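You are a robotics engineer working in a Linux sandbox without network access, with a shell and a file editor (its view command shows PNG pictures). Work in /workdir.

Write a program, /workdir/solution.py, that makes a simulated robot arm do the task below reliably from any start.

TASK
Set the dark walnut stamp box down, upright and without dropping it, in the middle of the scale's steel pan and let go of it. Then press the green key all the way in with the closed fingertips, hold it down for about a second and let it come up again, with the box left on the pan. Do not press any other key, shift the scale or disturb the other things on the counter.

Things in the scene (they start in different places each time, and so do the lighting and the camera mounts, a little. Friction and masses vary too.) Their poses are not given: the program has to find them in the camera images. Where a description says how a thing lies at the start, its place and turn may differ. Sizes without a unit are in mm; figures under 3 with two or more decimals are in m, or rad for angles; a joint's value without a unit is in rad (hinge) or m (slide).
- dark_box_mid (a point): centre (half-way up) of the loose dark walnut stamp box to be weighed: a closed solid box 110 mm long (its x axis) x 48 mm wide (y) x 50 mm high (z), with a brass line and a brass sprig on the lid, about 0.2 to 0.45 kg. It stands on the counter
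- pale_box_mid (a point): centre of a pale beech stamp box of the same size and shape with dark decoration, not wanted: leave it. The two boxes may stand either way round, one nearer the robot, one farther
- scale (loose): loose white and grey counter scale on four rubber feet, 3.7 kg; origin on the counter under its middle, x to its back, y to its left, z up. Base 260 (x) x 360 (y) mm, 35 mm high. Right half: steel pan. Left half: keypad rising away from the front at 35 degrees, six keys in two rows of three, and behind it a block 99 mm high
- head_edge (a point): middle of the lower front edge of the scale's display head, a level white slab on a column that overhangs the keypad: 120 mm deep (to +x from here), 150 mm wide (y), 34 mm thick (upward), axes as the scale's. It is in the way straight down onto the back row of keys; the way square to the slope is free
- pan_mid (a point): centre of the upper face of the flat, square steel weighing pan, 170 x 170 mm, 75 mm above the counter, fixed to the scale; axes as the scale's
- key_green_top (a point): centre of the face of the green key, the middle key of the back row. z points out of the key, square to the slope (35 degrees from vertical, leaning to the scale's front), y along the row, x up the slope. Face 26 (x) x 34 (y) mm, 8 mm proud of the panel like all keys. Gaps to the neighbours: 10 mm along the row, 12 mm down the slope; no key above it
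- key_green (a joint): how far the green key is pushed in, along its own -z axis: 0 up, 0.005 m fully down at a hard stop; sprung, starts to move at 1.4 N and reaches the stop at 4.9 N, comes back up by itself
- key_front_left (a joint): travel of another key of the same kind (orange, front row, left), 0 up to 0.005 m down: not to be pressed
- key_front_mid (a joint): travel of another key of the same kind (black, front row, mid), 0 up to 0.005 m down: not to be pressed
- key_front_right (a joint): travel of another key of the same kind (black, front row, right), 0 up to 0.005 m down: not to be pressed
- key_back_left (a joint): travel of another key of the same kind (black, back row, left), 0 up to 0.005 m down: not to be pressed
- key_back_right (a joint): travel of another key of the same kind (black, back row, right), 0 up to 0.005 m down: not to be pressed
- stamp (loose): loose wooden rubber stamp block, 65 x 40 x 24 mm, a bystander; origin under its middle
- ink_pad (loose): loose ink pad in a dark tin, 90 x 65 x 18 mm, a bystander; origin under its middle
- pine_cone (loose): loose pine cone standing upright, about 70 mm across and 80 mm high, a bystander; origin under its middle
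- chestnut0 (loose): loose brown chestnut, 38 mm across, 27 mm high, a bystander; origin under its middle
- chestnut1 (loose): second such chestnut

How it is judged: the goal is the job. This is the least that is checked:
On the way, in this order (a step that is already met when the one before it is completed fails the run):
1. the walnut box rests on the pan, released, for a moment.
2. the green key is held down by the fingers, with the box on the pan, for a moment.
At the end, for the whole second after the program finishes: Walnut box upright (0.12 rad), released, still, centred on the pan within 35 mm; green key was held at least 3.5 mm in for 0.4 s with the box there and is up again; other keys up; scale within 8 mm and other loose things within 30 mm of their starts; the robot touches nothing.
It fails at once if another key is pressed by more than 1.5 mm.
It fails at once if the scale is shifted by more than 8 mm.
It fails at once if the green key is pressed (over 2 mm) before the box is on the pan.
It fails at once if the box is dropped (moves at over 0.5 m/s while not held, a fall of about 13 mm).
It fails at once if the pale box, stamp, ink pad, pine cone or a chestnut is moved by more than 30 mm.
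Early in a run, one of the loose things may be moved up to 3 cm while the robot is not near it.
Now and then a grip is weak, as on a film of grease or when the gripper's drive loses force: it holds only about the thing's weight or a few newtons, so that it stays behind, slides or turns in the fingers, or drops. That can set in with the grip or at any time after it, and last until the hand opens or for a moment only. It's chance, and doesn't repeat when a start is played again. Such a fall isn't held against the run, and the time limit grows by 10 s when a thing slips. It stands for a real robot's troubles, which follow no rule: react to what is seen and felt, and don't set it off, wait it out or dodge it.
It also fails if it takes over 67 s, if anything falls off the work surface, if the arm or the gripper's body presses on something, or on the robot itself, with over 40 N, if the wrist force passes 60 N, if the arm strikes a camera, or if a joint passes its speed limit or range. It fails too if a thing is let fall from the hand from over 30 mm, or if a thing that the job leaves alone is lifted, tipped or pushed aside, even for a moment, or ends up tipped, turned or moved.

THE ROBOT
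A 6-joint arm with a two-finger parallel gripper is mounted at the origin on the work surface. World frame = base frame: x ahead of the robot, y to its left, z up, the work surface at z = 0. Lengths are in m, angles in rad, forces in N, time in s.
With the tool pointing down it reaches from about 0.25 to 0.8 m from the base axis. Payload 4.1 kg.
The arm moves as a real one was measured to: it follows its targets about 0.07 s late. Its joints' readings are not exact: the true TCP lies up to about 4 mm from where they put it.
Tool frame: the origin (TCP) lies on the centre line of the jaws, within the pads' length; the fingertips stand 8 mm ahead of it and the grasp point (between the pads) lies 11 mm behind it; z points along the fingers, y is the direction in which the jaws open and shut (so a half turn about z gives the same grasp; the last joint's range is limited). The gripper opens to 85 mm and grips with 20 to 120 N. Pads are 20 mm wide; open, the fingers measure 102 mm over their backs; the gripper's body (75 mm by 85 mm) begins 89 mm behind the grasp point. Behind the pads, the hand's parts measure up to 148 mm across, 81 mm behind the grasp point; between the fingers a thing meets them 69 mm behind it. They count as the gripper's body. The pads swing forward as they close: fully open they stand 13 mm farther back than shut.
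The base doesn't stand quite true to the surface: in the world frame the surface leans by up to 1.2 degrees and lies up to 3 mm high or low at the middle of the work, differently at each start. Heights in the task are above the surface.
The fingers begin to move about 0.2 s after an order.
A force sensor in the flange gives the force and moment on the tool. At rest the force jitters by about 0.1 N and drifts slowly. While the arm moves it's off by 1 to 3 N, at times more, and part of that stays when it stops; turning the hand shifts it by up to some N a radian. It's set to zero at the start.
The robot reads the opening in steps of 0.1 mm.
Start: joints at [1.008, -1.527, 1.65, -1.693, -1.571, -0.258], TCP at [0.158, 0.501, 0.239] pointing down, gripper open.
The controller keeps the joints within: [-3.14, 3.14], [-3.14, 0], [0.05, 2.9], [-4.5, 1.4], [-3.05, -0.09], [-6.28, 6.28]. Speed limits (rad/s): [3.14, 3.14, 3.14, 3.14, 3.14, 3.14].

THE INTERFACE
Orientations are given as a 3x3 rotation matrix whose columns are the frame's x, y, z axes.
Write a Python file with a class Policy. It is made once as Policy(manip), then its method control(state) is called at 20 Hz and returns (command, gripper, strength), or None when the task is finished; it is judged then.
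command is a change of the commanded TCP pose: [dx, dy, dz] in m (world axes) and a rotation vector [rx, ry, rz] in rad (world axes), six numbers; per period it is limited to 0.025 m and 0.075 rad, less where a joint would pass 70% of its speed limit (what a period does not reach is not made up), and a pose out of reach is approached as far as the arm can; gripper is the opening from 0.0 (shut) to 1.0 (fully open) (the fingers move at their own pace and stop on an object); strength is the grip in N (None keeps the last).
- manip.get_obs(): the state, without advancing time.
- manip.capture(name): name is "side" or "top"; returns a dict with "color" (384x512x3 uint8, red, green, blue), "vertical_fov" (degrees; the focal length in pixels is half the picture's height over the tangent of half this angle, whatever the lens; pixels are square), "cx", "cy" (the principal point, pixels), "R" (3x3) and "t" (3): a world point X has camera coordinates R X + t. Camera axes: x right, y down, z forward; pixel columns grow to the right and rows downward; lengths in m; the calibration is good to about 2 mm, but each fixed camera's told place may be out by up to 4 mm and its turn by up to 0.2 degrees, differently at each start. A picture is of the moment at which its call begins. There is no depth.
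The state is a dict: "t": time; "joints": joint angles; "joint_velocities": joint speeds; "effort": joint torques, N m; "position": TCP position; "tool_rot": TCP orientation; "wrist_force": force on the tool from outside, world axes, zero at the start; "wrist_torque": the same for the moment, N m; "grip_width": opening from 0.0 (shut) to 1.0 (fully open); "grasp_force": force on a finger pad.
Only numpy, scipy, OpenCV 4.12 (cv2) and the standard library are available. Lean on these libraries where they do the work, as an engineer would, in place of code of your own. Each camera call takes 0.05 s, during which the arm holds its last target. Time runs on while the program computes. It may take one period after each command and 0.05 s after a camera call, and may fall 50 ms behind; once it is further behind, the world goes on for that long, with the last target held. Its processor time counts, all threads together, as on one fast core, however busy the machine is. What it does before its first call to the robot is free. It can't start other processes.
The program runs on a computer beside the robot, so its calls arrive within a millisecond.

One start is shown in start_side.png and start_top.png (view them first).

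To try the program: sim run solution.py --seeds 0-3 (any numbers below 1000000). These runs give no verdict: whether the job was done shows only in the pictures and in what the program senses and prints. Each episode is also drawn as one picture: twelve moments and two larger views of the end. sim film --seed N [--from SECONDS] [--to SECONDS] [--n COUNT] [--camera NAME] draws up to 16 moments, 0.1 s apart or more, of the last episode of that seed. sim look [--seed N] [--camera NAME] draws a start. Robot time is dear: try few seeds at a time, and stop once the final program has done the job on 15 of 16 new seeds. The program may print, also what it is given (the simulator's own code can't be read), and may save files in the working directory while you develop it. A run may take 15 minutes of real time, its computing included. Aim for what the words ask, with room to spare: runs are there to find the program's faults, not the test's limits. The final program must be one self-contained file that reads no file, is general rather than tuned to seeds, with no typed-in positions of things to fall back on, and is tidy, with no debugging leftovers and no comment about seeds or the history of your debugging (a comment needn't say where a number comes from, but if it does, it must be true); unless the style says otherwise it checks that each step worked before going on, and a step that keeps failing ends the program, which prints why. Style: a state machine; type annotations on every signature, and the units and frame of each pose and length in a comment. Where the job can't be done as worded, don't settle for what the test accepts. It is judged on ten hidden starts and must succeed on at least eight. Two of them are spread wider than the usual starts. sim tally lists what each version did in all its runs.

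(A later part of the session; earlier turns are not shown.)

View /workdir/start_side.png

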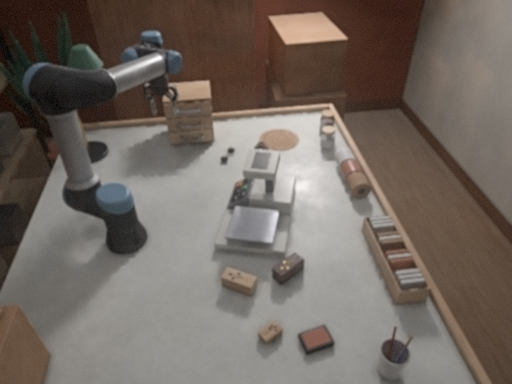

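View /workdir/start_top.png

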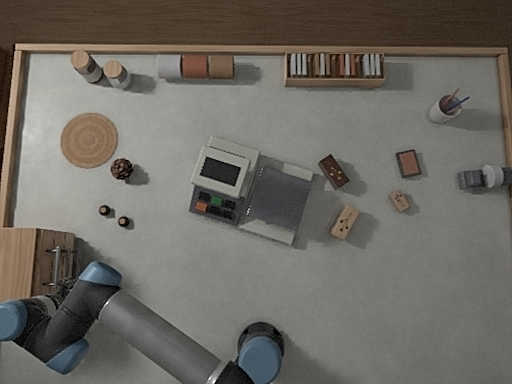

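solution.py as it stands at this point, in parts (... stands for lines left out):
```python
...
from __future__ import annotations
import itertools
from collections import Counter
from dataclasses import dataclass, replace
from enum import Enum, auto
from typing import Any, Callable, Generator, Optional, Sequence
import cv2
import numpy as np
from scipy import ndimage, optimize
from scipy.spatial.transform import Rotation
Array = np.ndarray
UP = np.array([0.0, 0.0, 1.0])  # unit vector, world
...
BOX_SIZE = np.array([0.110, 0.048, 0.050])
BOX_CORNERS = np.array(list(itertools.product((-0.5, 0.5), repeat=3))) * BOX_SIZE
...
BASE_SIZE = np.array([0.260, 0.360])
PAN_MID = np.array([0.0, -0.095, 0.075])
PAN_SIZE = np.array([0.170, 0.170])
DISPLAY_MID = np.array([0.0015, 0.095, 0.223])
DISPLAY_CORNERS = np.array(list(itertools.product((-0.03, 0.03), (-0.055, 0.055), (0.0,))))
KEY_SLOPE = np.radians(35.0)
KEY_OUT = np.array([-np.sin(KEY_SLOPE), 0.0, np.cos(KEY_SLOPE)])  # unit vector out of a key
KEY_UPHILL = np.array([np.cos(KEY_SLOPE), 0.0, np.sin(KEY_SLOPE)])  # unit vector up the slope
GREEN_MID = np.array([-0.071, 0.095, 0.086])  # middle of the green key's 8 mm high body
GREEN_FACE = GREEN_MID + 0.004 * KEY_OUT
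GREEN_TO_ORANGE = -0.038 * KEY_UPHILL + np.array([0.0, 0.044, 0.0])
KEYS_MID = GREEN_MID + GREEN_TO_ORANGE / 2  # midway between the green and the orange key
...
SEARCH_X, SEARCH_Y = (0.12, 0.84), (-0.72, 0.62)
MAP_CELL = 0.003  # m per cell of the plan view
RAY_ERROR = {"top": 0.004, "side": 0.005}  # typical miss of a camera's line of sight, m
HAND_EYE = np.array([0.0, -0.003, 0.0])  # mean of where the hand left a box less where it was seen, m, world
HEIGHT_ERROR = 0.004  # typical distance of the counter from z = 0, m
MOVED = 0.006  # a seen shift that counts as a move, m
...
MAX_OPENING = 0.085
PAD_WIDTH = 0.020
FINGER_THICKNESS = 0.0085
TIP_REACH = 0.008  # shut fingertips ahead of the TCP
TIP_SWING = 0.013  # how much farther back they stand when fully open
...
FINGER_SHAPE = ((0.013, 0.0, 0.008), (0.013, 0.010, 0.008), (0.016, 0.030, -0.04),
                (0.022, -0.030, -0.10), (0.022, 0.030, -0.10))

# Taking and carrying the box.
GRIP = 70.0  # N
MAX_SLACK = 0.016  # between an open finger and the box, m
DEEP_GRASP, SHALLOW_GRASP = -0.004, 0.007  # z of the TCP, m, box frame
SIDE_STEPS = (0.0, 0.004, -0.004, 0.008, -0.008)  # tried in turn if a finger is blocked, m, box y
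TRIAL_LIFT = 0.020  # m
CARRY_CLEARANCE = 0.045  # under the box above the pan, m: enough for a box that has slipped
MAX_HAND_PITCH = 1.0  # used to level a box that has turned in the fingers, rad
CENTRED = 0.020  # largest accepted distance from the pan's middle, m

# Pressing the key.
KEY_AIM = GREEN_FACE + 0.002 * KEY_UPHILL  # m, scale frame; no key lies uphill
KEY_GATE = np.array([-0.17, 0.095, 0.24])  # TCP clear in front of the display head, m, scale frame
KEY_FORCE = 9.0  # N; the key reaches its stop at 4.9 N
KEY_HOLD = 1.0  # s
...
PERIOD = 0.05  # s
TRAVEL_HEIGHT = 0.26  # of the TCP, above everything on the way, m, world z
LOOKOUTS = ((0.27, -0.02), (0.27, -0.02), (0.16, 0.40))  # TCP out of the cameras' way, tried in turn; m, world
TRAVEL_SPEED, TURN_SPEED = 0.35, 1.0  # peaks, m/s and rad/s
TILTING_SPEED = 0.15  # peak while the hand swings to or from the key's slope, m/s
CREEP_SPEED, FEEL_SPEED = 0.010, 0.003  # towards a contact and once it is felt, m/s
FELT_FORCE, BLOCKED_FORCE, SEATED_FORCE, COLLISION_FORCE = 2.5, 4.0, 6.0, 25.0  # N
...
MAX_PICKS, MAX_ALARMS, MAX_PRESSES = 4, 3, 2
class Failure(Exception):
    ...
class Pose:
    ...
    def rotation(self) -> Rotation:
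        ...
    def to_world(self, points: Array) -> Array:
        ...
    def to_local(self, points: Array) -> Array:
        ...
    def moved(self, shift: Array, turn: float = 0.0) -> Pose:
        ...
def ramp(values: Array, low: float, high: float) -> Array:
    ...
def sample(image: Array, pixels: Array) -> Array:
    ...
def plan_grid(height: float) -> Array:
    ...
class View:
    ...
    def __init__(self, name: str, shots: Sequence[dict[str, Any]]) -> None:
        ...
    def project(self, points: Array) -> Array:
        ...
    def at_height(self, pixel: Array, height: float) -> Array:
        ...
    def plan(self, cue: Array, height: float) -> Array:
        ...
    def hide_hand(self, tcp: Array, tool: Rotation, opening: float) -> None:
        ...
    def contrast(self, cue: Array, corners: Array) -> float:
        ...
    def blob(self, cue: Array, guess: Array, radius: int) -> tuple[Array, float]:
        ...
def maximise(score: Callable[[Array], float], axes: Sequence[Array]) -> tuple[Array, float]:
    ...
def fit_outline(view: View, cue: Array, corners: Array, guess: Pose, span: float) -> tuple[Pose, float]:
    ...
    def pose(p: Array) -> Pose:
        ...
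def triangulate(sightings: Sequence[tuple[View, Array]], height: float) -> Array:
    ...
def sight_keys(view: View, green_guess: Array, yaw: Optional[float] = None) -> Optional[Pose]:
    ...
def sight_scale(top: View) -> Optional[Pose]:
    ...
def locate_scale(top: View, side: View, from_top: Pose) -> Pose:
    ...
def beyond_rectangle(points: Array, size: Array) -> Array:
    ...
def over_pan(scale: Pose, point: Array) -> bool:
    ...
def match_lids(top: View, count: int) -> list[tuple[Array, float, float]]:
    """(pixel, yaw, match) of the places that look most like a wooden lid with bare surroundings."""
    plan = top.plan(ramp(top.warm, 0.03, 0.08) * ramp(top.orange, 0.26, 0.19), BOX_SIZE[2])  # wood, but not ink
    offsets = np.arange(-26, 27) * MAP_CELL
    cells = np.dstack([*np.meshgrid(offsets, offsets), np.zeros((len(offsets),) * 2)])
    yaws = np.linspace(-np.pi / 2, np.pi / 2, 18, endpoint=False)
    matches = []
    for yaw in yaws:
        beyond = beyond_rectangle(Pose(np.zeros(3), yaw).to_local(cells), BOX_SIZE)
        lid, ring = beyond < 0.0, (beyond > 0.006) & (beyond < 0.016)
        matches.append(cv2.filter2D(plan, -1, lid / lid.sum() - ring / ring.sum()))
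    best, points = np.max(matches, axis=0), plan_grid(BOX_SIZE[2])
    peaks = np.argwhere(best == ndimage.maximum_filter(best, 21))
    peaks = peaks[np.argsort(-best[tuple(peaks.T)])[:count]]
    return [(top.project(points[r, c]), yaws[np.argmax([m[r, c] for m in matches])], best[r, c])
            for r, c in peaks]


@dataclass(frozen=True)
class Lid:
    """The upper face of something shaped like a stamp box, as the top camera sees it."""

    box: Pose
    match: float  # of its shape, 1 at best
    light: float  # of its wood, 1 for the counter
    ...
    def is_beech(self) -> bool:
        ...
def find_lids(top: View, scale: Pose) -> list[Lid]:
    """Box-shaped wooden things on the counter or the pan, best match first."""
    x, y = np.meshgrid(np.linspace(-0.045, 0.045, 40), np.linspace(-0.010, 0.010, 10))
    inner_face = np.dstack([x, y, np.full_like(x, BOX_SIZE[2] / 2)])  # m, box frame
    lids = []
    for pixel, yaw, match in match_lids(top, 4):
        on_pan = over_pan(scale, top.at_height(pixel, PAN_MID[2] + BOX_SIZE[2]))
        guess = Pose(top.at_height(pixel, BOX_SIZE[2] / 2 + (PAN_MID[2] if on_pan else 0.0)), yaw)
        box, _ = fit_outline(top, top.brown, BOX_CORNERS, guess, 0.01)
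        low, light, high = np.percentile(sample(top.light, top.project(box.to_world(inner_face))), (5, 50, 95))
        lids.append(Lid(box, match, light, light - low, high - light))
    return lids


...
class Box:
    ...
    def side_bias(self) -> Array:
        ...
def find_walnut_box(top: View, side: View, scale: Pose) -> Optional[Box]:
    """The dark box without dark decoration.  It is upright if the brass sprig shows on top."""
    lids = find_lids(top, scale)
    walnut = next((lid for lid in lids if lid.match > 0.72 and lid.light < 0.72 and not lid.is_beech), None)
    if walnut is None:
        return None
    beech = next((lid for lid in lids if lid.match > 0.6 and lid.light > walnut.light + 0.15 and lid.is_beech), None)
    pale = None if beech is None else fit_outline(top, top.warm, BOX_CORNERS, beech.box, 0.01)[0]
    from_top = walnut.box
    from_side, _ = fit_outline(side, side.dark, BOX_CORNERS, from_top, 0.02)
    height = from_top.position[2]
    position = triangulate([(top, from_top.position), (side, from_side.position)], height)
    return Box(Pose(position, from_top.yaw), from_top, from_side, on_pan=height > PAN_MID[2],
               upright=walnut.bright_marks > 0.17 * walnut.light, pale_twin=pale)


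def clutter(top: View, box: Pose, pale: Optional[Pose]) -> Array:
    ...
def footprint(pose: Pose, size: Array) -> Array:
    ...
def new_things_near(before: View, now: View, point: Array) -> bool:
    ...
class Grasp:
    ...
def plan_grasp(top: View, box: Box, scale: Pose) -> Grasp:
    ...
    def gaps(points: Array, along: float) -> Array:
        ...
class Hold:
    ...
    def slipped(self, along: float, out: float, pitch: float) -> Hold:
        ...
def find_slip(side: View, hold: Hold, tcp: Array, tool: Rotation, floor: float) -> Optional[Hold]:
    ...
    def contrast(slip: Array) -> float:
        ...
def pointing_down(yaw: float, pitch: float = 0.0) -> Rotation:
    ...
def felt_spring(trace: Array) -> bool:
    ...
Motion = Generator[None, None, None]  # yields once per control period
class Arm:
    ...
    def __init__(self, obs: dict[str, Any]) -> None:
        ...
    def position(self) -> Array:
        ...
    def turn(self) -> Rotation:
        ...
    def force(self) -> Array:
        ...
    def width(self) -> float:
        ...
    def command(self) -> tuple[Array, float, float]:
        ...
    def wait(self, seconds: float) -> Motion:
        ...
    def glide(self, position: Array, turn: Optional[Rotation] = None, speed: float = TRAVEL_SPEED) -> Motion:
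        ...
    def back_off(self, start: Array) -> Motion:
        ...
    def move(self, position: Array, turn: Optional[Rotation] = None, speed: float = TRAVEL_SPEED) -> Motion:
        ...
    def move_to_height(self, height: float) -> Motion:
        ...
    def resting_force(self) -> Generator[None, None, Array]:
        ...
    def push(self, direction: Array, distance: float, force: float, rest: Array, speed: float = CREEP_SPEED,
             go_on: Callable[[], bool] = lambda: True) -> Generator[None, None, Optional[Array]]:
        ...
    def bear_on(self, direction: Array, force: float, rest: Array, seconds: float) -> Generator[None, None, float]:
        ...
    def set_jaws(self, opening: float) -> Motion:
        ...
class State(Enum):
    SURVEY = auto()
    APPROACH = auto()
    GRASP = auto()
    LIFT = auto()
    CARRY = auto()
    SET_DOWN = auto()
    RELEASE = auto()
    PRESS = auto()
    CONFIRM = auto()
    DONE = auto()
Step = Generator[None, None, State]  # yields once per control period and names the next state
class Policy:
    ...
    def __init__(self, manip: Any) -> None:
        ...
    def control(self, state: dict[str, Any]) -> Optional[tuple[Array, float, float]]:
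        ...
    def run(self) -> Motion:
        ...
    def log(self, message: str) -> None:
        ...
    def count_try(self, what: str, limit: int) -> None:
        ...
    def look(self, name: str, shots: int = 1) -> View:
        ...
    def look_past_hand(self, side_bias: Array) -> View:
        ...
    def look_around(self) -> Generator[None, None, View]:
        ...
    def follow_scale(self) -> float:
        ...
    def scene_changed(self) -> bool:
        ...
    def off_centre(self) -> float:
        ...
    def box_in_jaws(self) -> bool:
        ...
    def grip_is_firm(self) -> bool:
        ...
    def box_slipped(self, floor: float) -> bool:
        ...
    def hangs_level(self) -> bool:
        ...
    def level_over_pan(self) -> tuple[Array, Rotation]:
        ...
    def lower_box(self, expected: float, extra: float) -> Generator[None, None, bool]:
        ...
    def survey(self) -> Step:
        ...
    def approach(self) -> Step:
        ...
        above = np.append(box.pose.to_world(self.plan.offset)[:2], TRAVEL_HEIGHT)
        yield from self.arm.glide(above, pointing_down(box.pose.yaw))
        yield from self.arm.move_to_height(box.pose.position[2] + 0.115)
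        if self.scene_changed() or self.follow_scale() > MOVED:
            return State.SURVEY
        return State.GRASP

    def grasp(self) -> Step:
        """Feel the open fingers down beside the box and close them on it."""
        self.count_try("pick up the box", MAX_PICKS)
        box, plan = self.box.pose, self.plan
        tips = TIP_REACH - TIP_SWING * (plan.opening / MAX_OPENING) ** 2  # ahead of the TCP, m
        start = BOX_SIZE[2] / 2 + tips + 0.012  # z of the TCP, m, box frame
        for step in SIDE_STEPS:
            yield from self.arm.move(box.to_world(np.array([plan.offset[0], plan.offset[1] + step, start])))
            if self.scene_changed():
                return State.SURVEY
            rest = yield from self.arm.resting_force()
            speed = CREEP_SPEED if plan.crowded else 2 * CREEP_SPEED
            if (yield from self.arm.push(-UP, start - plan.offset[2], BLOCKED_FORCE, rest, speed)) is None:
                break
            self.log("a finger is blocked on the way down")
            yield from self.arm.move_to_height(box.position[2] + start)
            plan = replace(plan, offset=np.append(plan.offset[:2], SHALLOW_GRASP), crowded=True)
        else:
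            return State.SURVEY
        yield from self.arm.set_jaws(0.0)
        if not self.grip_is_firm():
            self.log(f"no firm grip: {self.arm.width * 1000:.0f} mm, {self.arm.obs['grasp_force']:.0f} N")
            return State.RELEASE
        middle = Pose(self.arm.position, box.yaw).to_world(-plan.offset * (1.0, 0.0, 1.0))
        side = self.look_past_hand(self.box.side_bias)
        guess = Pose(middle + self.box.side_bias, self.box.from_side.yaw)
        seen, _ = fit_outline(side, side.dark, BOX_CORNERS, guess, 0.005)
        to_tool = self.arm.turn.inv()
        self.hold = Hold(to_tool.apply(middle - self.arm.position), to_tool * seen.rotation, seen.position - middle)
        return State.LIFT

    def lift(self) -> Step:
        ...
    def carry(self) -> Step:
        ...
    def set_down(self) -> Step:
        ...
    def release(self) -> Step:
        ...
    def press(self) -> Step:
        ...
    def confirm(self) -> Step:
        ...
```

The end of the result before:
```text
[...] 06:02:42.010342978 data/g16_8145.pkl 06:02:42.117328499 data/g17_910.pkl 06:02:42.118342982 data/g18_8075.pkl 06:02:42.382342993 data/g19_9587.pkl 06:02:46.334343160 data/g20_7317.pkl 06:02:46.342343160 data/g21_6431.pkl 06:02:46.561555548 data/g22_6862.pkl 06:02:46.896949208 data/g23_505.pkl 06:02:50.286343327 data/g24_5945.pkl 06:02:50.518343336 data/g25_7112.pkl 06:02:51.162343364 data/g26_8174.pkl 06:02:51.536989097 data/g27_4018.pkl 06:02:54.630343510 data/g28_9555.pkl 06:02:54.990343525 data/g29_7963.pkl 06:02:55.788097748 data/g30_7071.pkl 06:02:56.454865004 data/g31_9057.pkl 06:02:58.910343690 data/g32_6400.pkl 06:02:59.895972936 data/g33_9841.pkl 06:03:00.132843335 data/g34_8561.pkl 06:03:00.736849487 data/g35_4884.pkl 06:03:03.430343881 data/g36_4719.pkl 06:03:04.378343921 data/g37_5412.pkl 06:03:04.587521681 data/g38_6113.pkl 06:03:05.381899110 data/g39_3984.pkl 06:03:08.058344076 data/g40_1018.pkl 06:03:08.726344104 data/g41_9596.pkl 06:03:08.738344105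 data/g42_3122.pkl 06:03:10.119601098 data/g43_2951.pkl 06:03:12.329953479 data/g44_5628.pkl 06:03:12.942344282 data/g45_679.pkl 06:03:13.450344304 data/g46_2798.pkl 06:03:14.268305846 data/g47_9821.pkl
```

```bash
cd /workdir; python3 - <<'E'
s=open('solution.py').read()
def between(a,b,new):
    global s
    i=s.index(a); j=s.index(b,i); s=s[:i]+new+s[j:]
s=s.replace("0.17 * walnut.light","0.13 * walnut.light")
between("    def grasp(self)","        yield from self.arm.set_jaws(0.0)",'''    def grasp(self) -> Step:
        """Feel the open fingers down beside the box and close them on it."""
        self.count_try("pick up the box", MAX_PICKS)
        box, plan = self.box.pose, self.plan
        tips = TIP_REACH - TIP_SWING * (plan.opening / MAX_OPENING) ** 2  # ahead of the TCP, m
        at_lid = BOX_SIZE[2] / 2 + tips  # z of the TCP with the tips level with the lid, m, box frame
        start = at_lid + 0.012  # m, box frame
        for step in SIDE_STEPS:
            yield from self.arm.move(box.to_world(np.array([plan.offset[0], plan.offset[1] + step, start])))
            if self.scene_changed():
                return State.SURVEY
            rest = yield from self.arm.resting_force()
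            speed = CREEP_SPEED if plan.crowded else 2 * CREEP_SPEED
            if (yield from self.arm.push(-UP, start - plan.offset[2], BLOCKED_FORCE, rest, speed)) is None:
                break
            self.log("a finger is blocked on the way down")
            if plan.crowded and box.to_local(self.arm.position)[2] < at_lid - ENOUGH_DEPTH:
                yield from self.arm.move(self.arm.target + 0.003 * UP)
                break
            yield from self.arm.move_to_height(box.position[2] + start)
            plan = replace(plan, offset=np.append(plan.offset[:2], SHALLOW_GRASP), crowded=True)
        else:
            return State.SURVEY
''')
a="        middle = Pose(self.arm.position, box.yaw).to_world(-plan.offset * (1.0, 0.0, 1.0))\n"
assert a in s
s=s.replace(a,"        # The jaws have drawn the box to the hand's centre line.\n        middle = box.to_world(box.to_local(self.arm.position) * (0.0, 1.0, 0.0))  # m, world\n")
s=s.replace("SIDE_STEPS = (","ENOUGH_DEPTH = 0.012  # of the open tips below the lid, if they cannot go deeper, m\nSIDE_STEPS = (")
open('solution.py','w').write(s)
E
awk 'length>120' solution.py; (cat solution.py tail.py; echo "HAND_EYE=np.array([0,.008,0])") > dev.py; sim run dev.py --seeds 8; sim tally | tail -3
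```

```text
seed 8: ran (44.18 s, 0.62 s of it while the program computed)
  peaks (forces smoothed over 0.04 s; joint_speed as a share of its limit): {'wrist_N': 14.26, 'joint_speed': 0.45}
  printed:
      6.4 s  something has been moved
     13.1 s  GRASP [ 0.568 -0.401  0.024] yaw -0.19 off [ 0.    -4.667  7.   ] open 71
     25.4 s  RELEASE box-pan [ 0.1 -0.1 -0.3]
     29.2 s  the box stands 8 mm from the pan's middle
     29.2 s  PRESS scale [ 0.596  0.213 -0.001] 0.12 seen-hand [0.2 8.  0.9]
     37.5 s  held the key at its stop with 10.8 N depth err -3.3
     40.5 s  the key followed the fingers up with 4.7 N
     42.5 s  done: the box is on the pan and the green key has been pressed
    /workdir/data/r53803.pkl
seed 8 drawn, picture: /workdir/pics/film_87_8.png
1 run
version 13, dev.py: 2 runs, on seeds 1006-1007; peak wrist force 13 N, highest fall 0 mm, largest shift of a thing to be left alone 0 mm
version 14, dev.py: 1 runs, on seeds 8; peak wrist force 14 N, highest fall 0 mm, largest shift of a thing to be left alone 0 mm
The program as it stands hasn't run.
```

```bash
cd /workdir; (cat solution.py tail.py; cat <<'E'
HAND_EYE=np.array([0,.0135,0])
class Policy(Policy):
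    def carry(s):
        yield
        return State.DONE
E
) > dev.py; sim run dev.py --seeds 8; sim tally | tail -2
```

```text
seed 8: stopped at 77.00 s: out of time (77.0 s, 0.8 s of it while the program computed)
  peaks (forces smoothed over 0.04 s; joint_speed as a share of its limit): {'wrist_N': 9.75, 'joint_speed': 0.42}
  printed:
      6.4 s  something has been moved
     13.1 s  GRASP [ 0.568 -0.396  0.024] yaw -0.19 off [ 0.    -4.674  7.   ] open 71
     18.4 s  the box has slid 17 mm and turned 0.02 rad in the fingers
     18.4 s  the grip does not hold
     19.9 s  RELEASE box-pan [-105.5 -515.9  -81.7]
     27.7 s  GRASP [ 0.569 -0.385  0.024] yaw -0.14 off [ 0.    -4.215  7.   ] open 72
     30.1 s  a finger is blocked on the way down
     32.3 s  a finger is blocked on the way down
     34.5 s  a finger is blocked on the way down
     36.7 s  a finger is blocked on the way down
     39.0 s  a finger is blocked on the way down
     46.2 s  GRASP [ 0.569 -0.386  0.024] yaw -0.13 off [ 0.    -4.354  7.   ] open 71
     48.6 s  a finger is blocked on the way down
     50.8 s  a finger is blocked on the way down
     53.0 s  a finger is blocked on the way down
     55.2 s  a finger is blocked on the way down
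     57.5 s  a finger is blocked on the way down
     64.7 s  GRASP [ 0.569 -0.386  0.024] yaw -0.12 off [ 0.    -4.478  7.   ] open 71
    /workdir/data/r53803.pkl
     67.1 s  a finger is blocked on the way down
    /workdir/data/r53803.pkl
     69.3 s  a finger is blocked on the way down
    /workdir/data/r53803.pkl
     71.5 s  a finger is blocked on the way down
    /workdir/data/r53803.pkl
     73.8 s  a finger is blocked on the way down
    /workdir/data/r53803.pkl
     76.0 s  a finger is blocked on the way down
    /workdir/data/r53803.pkl
seed 8 drawn, picture: /workdir/pics/film_88_8.png
1 run
version 15, dev.py: 1 runs, on seeds 8; peak wrist force 10 N, highest fall 0 mm, largest shift of a thing to be left alone 2 mm
The program as it stands hasn't run.
```

```bash
cd /workdir; cat > t12.py <<'E'
import pickle
from solution import *
R=pickle.load(open('data/r53803.pkl','rb')); V={}
for t,c,k in R['shots']: V.setdefault((t,c),[]).append(k)
tiles=[]
for t in [t for t,m in R['msgs'] if m=='APPROACH'][:4]:
    top,side=View('top',V[t,'top']),View('side',V[t,'side']); sc=locate_scale(top,side,sight_scale(top)); b=find_walnut_box(top,side,sc)
    print(b.from_top,b.pale_twin,plan_grasp(top,b,sc),[(round(l.match,2),round(l.light,2)) for l in find_lids(top,sc)])
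    x,y=top.project(b.from_top.position); M=np.array([[7,0,280-7*x],[0,7,230-7*y]]); row=[]
    for im in(cv2.convertScaleAbs(V[t,'top'][0]['color'][...,::-1],alpha=1.5),cv2.cvtColor(np.clip(top.warm*800,0,255).astype('u1'),8)):
        im=cv2.warpAffine(im,M,(460,460),flags=cv2.INTER_CUBIC)
        for p in(b.from_top,b.pale_twin):
            if p: cv2.polylines(im,[cv2.convexHull((top.project(p.to_world(BOX_CORNERS))*7+M[:,2]).round().astype('i4'))],True,(0,255,0))
        row.append(im)
    tiles.append(np.vstack(row))
cv2.imwrite('pics/z0.png',np.hstack(tiles))
E
python3 t12.py
```

View /workdir/pics/z0.png

```text
Pose(position=array([ 0.55211968, -0.41142876,  0.025     ]), yaw=np.float64(-0.19536832761378828)) Pose(position=array([ 0.57404757, -0.33485525,  0.025     ]), yaw=np.float64(-0.28613942787308005)) Grasp(offset=array([ 0.        , -0.00255666,  0.007     ]), opening=0.0748866794203657, crowded=True) [(np.float32(0.94), np.float64(0.35)), (np.float32(0.83), np.float64(0.91)), (np.float32(0.64), np.float64(0.85)), (np.float32(0.55), np.float64(0.55))]
Pose(position=array([ 0.56732845, -0.40843744,  0.025     ]), yaw=np.float64(-0.19295899906529165)) Pose(position=array([ 0.57376763, -0.33609032,  0.025     ]), yaw=np.float64(-0.2865972005375834)) Grasp(offset=array([ 0.        , -0.00467359,  0.007     ]), opening=0.07065281994494806, crowded=True) [(np.float32(0.89), np.float64(0.35)), (np.float32(0.76), np.float64(0.91)), (np.float32(0.64), np.float64(0.85)), (np.float32(0.55), np.float64(0.55))]
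Pose(position=array([ 0.56894836, -0.39811072,  0.025     ]), yaw=np.float64(-0.14362784638398415)) Pose(position=array([ 0.5755352 , -0.32386458,  0.025     ]), yaw=np.float64(-0.26554065683457195)) Grasp(offset=array([ 0.        , -0.00421518,  0.007     ]), opening=0.07156964056687709, crowded=True) [(np.float32(0.73), np.float64(0.35)), (np.float32(0.68), np.float64(0.91)), (np.float32(0.64), np.float64(0.85)), (np.float32(0.55), np.float64(0.54))]
Pose(position=array([ 0.56959145, -0.39827625,  0.025     ]), yaw=np.float64(-0.1284969696633917)) Pose(position=array([ 0.57566536, -0.32410033,  0.025     ]), yaw=np.float64(-0.27306854639805705)) Grasp(offset=array([ 0.        , -0.00435436,  0.007     ]), opening=0.0712912812189958, crowded=True) [(np.float32(0.73), np.float64(0.35)), (np.float32(0.67), np.float64(0.91)), (np.float32(0.64), np.float64(0.85)), (np.float32(0.55), np.float64(0.55))]
```

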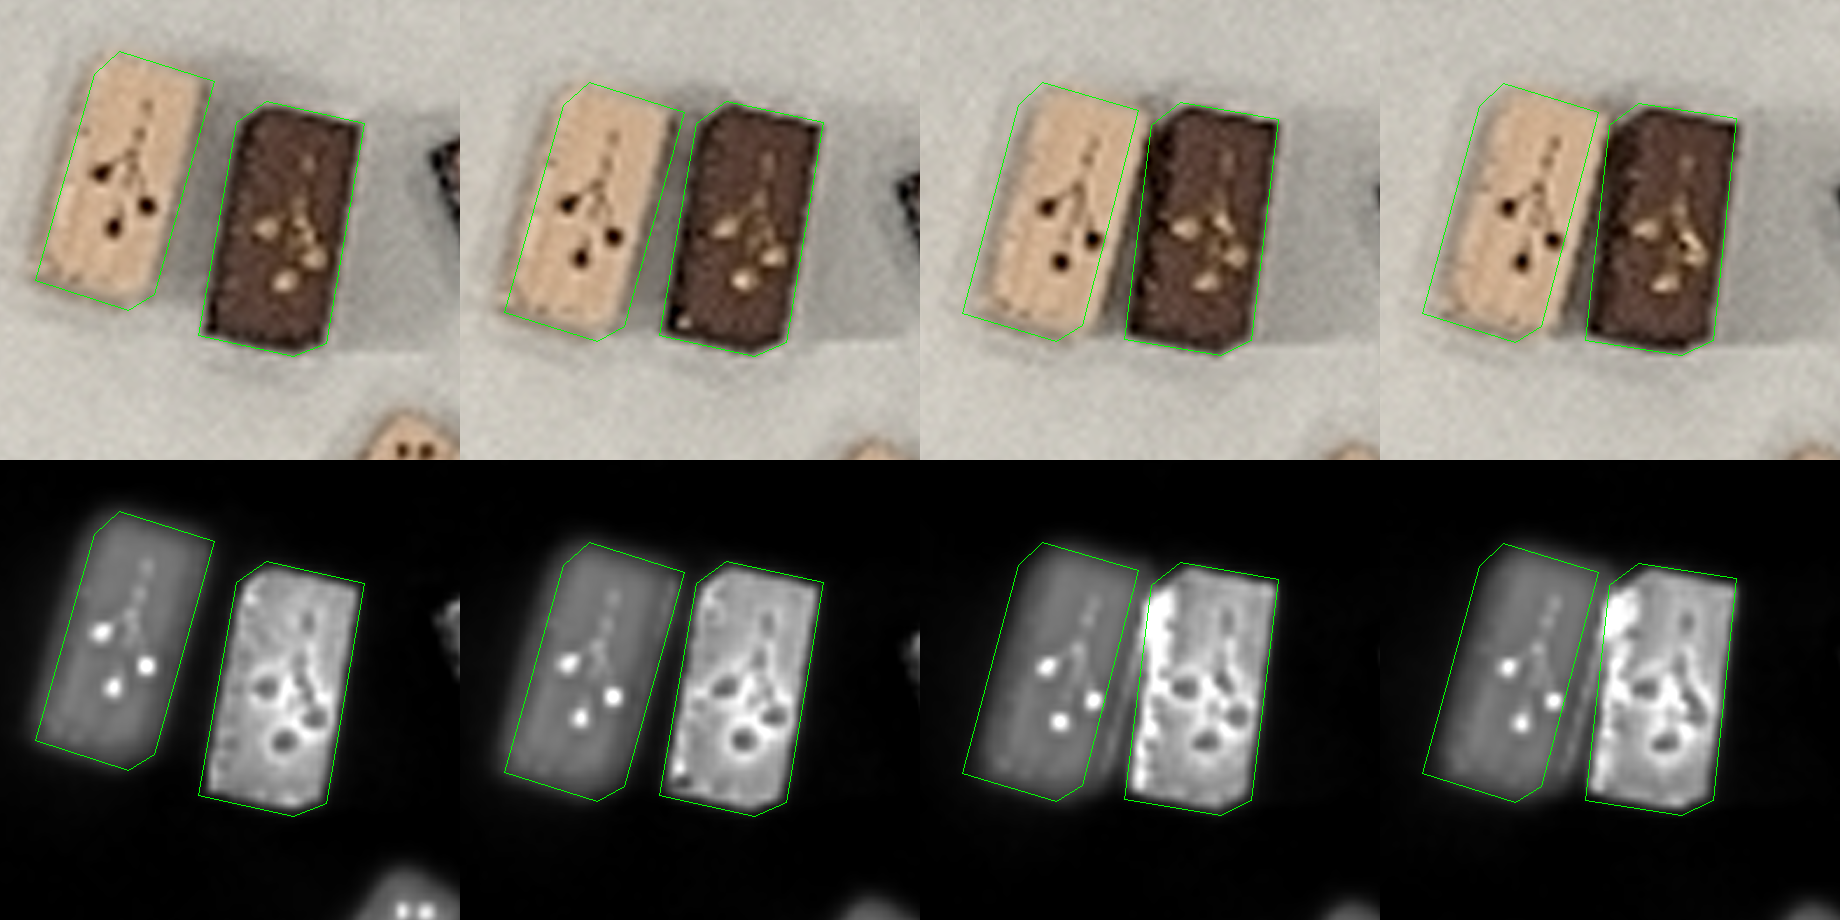

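```bash
cd /workdir; python3 - <<'E'
s=open('solution.py').read()
def rep(a,b):
    global s
    assert s.count(a)==1,(a,s.count(a)); s=s.replace(a,b)
rep("    match: float  # of its shape, 1 at best\n","    fit: float  # match of its shape (1 at best) plus the contrast of its outline\n")
rep("box, _ = fit_outline(top, top.brown","box, contrast = fit_outline(top, top.brown")
rep("Lid(box, match, light, light - low, high - light))\n    return lids","Lid(box, match + contrast, light, light - low, high - light))\n    return sorted(lids, key=lambda lid: -lid.fit)")
rep("best match first","best fit first")
rep("lid.match > 0.72","lid.fit > 0.95"); rep("lid.match > 0.6 ","lid.fit > 0.6 ")
rep("    pale = None if beech is None else fit_outline(top, top.warm, BOX_CORNERS, beech.box, 0.01)[0]\n","""    pale = None
    if beech is not None:
        pale_wood = top.warm * ramp(top.light, walnut.light, (walnut.light + beech.light) / 2)
        pale, _ = fit_outline(top, pale_wood, BOX_CORNERS, beech.box, 0.015)
""")
rep("(0.0, 0.004, -0.004, 0.008, -0.008)","(0.0, 0.005, -0.005, 0.010, -0.010)")
rep("""        else:
            return State.SURVEY
        yield from self.arm.set_jaws(0.0)""","""        else:
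            raise Failure("the fingers find no way down beside the box")
        yield from self.arm.set_jaws(0.0)""")
open('solution.py','w').write(s)
E
sed -i 's/l.match/l.fit/' t12.py; sed -i 's/w.match/w.fit/' t11.py; python3 t11.py; cp pics/z0.png pics/z1.png; python3 t12.py | cut -c170-
```

View /workdir/pics/z0.png

View /workdir/pics/z1.png

```text
g10_7571 0.96 [ 0. -1.  7.] [ 0.67 -0.21  0.03] sidekeys True pale True up True 0.07706272703740695 scalegap 25
g14_5079 0.80 [0. 2. 7.] [ 0.5  -0.25  0.02] sidekeys True pale True up True 0.07688337430687901 scalegap 37
g32_6400 0.24 [ 0.  0. -4.] [ 0.53 -0.37  0.02] sidekeys True pale True up True 0.08 scalegap 222
g38_6113 0.53 [0. 0. 7.] [ 0.5  -0.2   0.02] sidekeys True pale True up True 0.08 scalegap 43
g8_6736 0.74 [ 0. -2.  7.] [ 0.55 -0.42  0.02] sidekeys True pale True up True 0.07503500713311428 scalegap 388
r91708@3 0.82 [0. 1. 7.] [ 0.5  -0.25  0.02] sidekeys True pale True up True 0.0770695218272678 scalegap 37
r37370@3 0.92 [ 0. -1.  7.] [ 0.67 -0.21  0.03] sidekeys True pale True up True 0.07703644703670319 scalegap 25
r73606@23 0.06 [ 0.  0. -4.] [ 0.33 -0.22  0.03] sidekeys True pale True up False 0.08 scalegap 253
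r30450@6 0.31 [ 0.  0. -4.] [ 0.41 -0.39  0.02] sidekeys True pale True up True 0.08 scalegap 236
r53803@3 0.75 [ 0. -3.  7.] [ 0.55 -0.42  0.02] sidekeys True pale True up True 0.07490872926316611 scalegap 388
r53803@61 0.70 [ 0. -6.  7.] [ 0.57 -0.4   0.02] sidekeys True pale True up True 0.068 scalegap 381
match light dark bright green disp bias dfit dyaw yaw x y open
[ 1.05  0.21  0.03  0.03  0.11  0.32  0.74  0.    0.   -0.46  0.48 -0.01 68.  ]
[ 1.53  0.58  0.12  0.47  0.31  0.55 16.94  6.24  0.32  0.49  0.7   0.24 80.  ]
float64(-0.2861995245305252)) Grasp(offset=array([ 0.        , -0.00254564,  0.007     ]), opening=0.07490872926316611, crowded=True) [(np.float64(1.44), np.float64(0.35)), (np.float64(0.95), np.float64(0.91)), (np.float64(0.8), np.float64(0.55)), (np.float64(0.72), np.float64(0.85))]
float64(-0.2555619097760953)) Grasp(offset=array([ 0.        , -0.00391579,  0.007     ]), opening=0.07216842380144817, crowded=True) [(np.float64(1.4), np.float64(0.35)), (np.float64(0.88), np.float64(0.91)), (np.float64(0.81), np.float64(0.55)), (np.float64(0.72), np.float64(0.85))]
float64(-0.2553497364849257)) Grasp(offset=array([ 0.   , -0.006,  0.007]), opening=0.068, crowded=True) [(np.float64(1.25), np.float64(0.35)), (np.float64(0.81), np.float64(0.54)), (np.float64(0.8), np.float64(0.91)), (np.float64(0.72), np.float64(0.85))]
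loat64(-0.25883977397176294)) Grasp(offset=array([ 0.   , -0.006,  0.007]), opening=0.068, crowded=True) [(np.float64(1.22), np.float64(0.35)), (np.float64(0.81), np.float64(0.55)), (np.float64(0.79), np.float64(0.91)), (np.float64(0.72), np.float64(0.85))]
```

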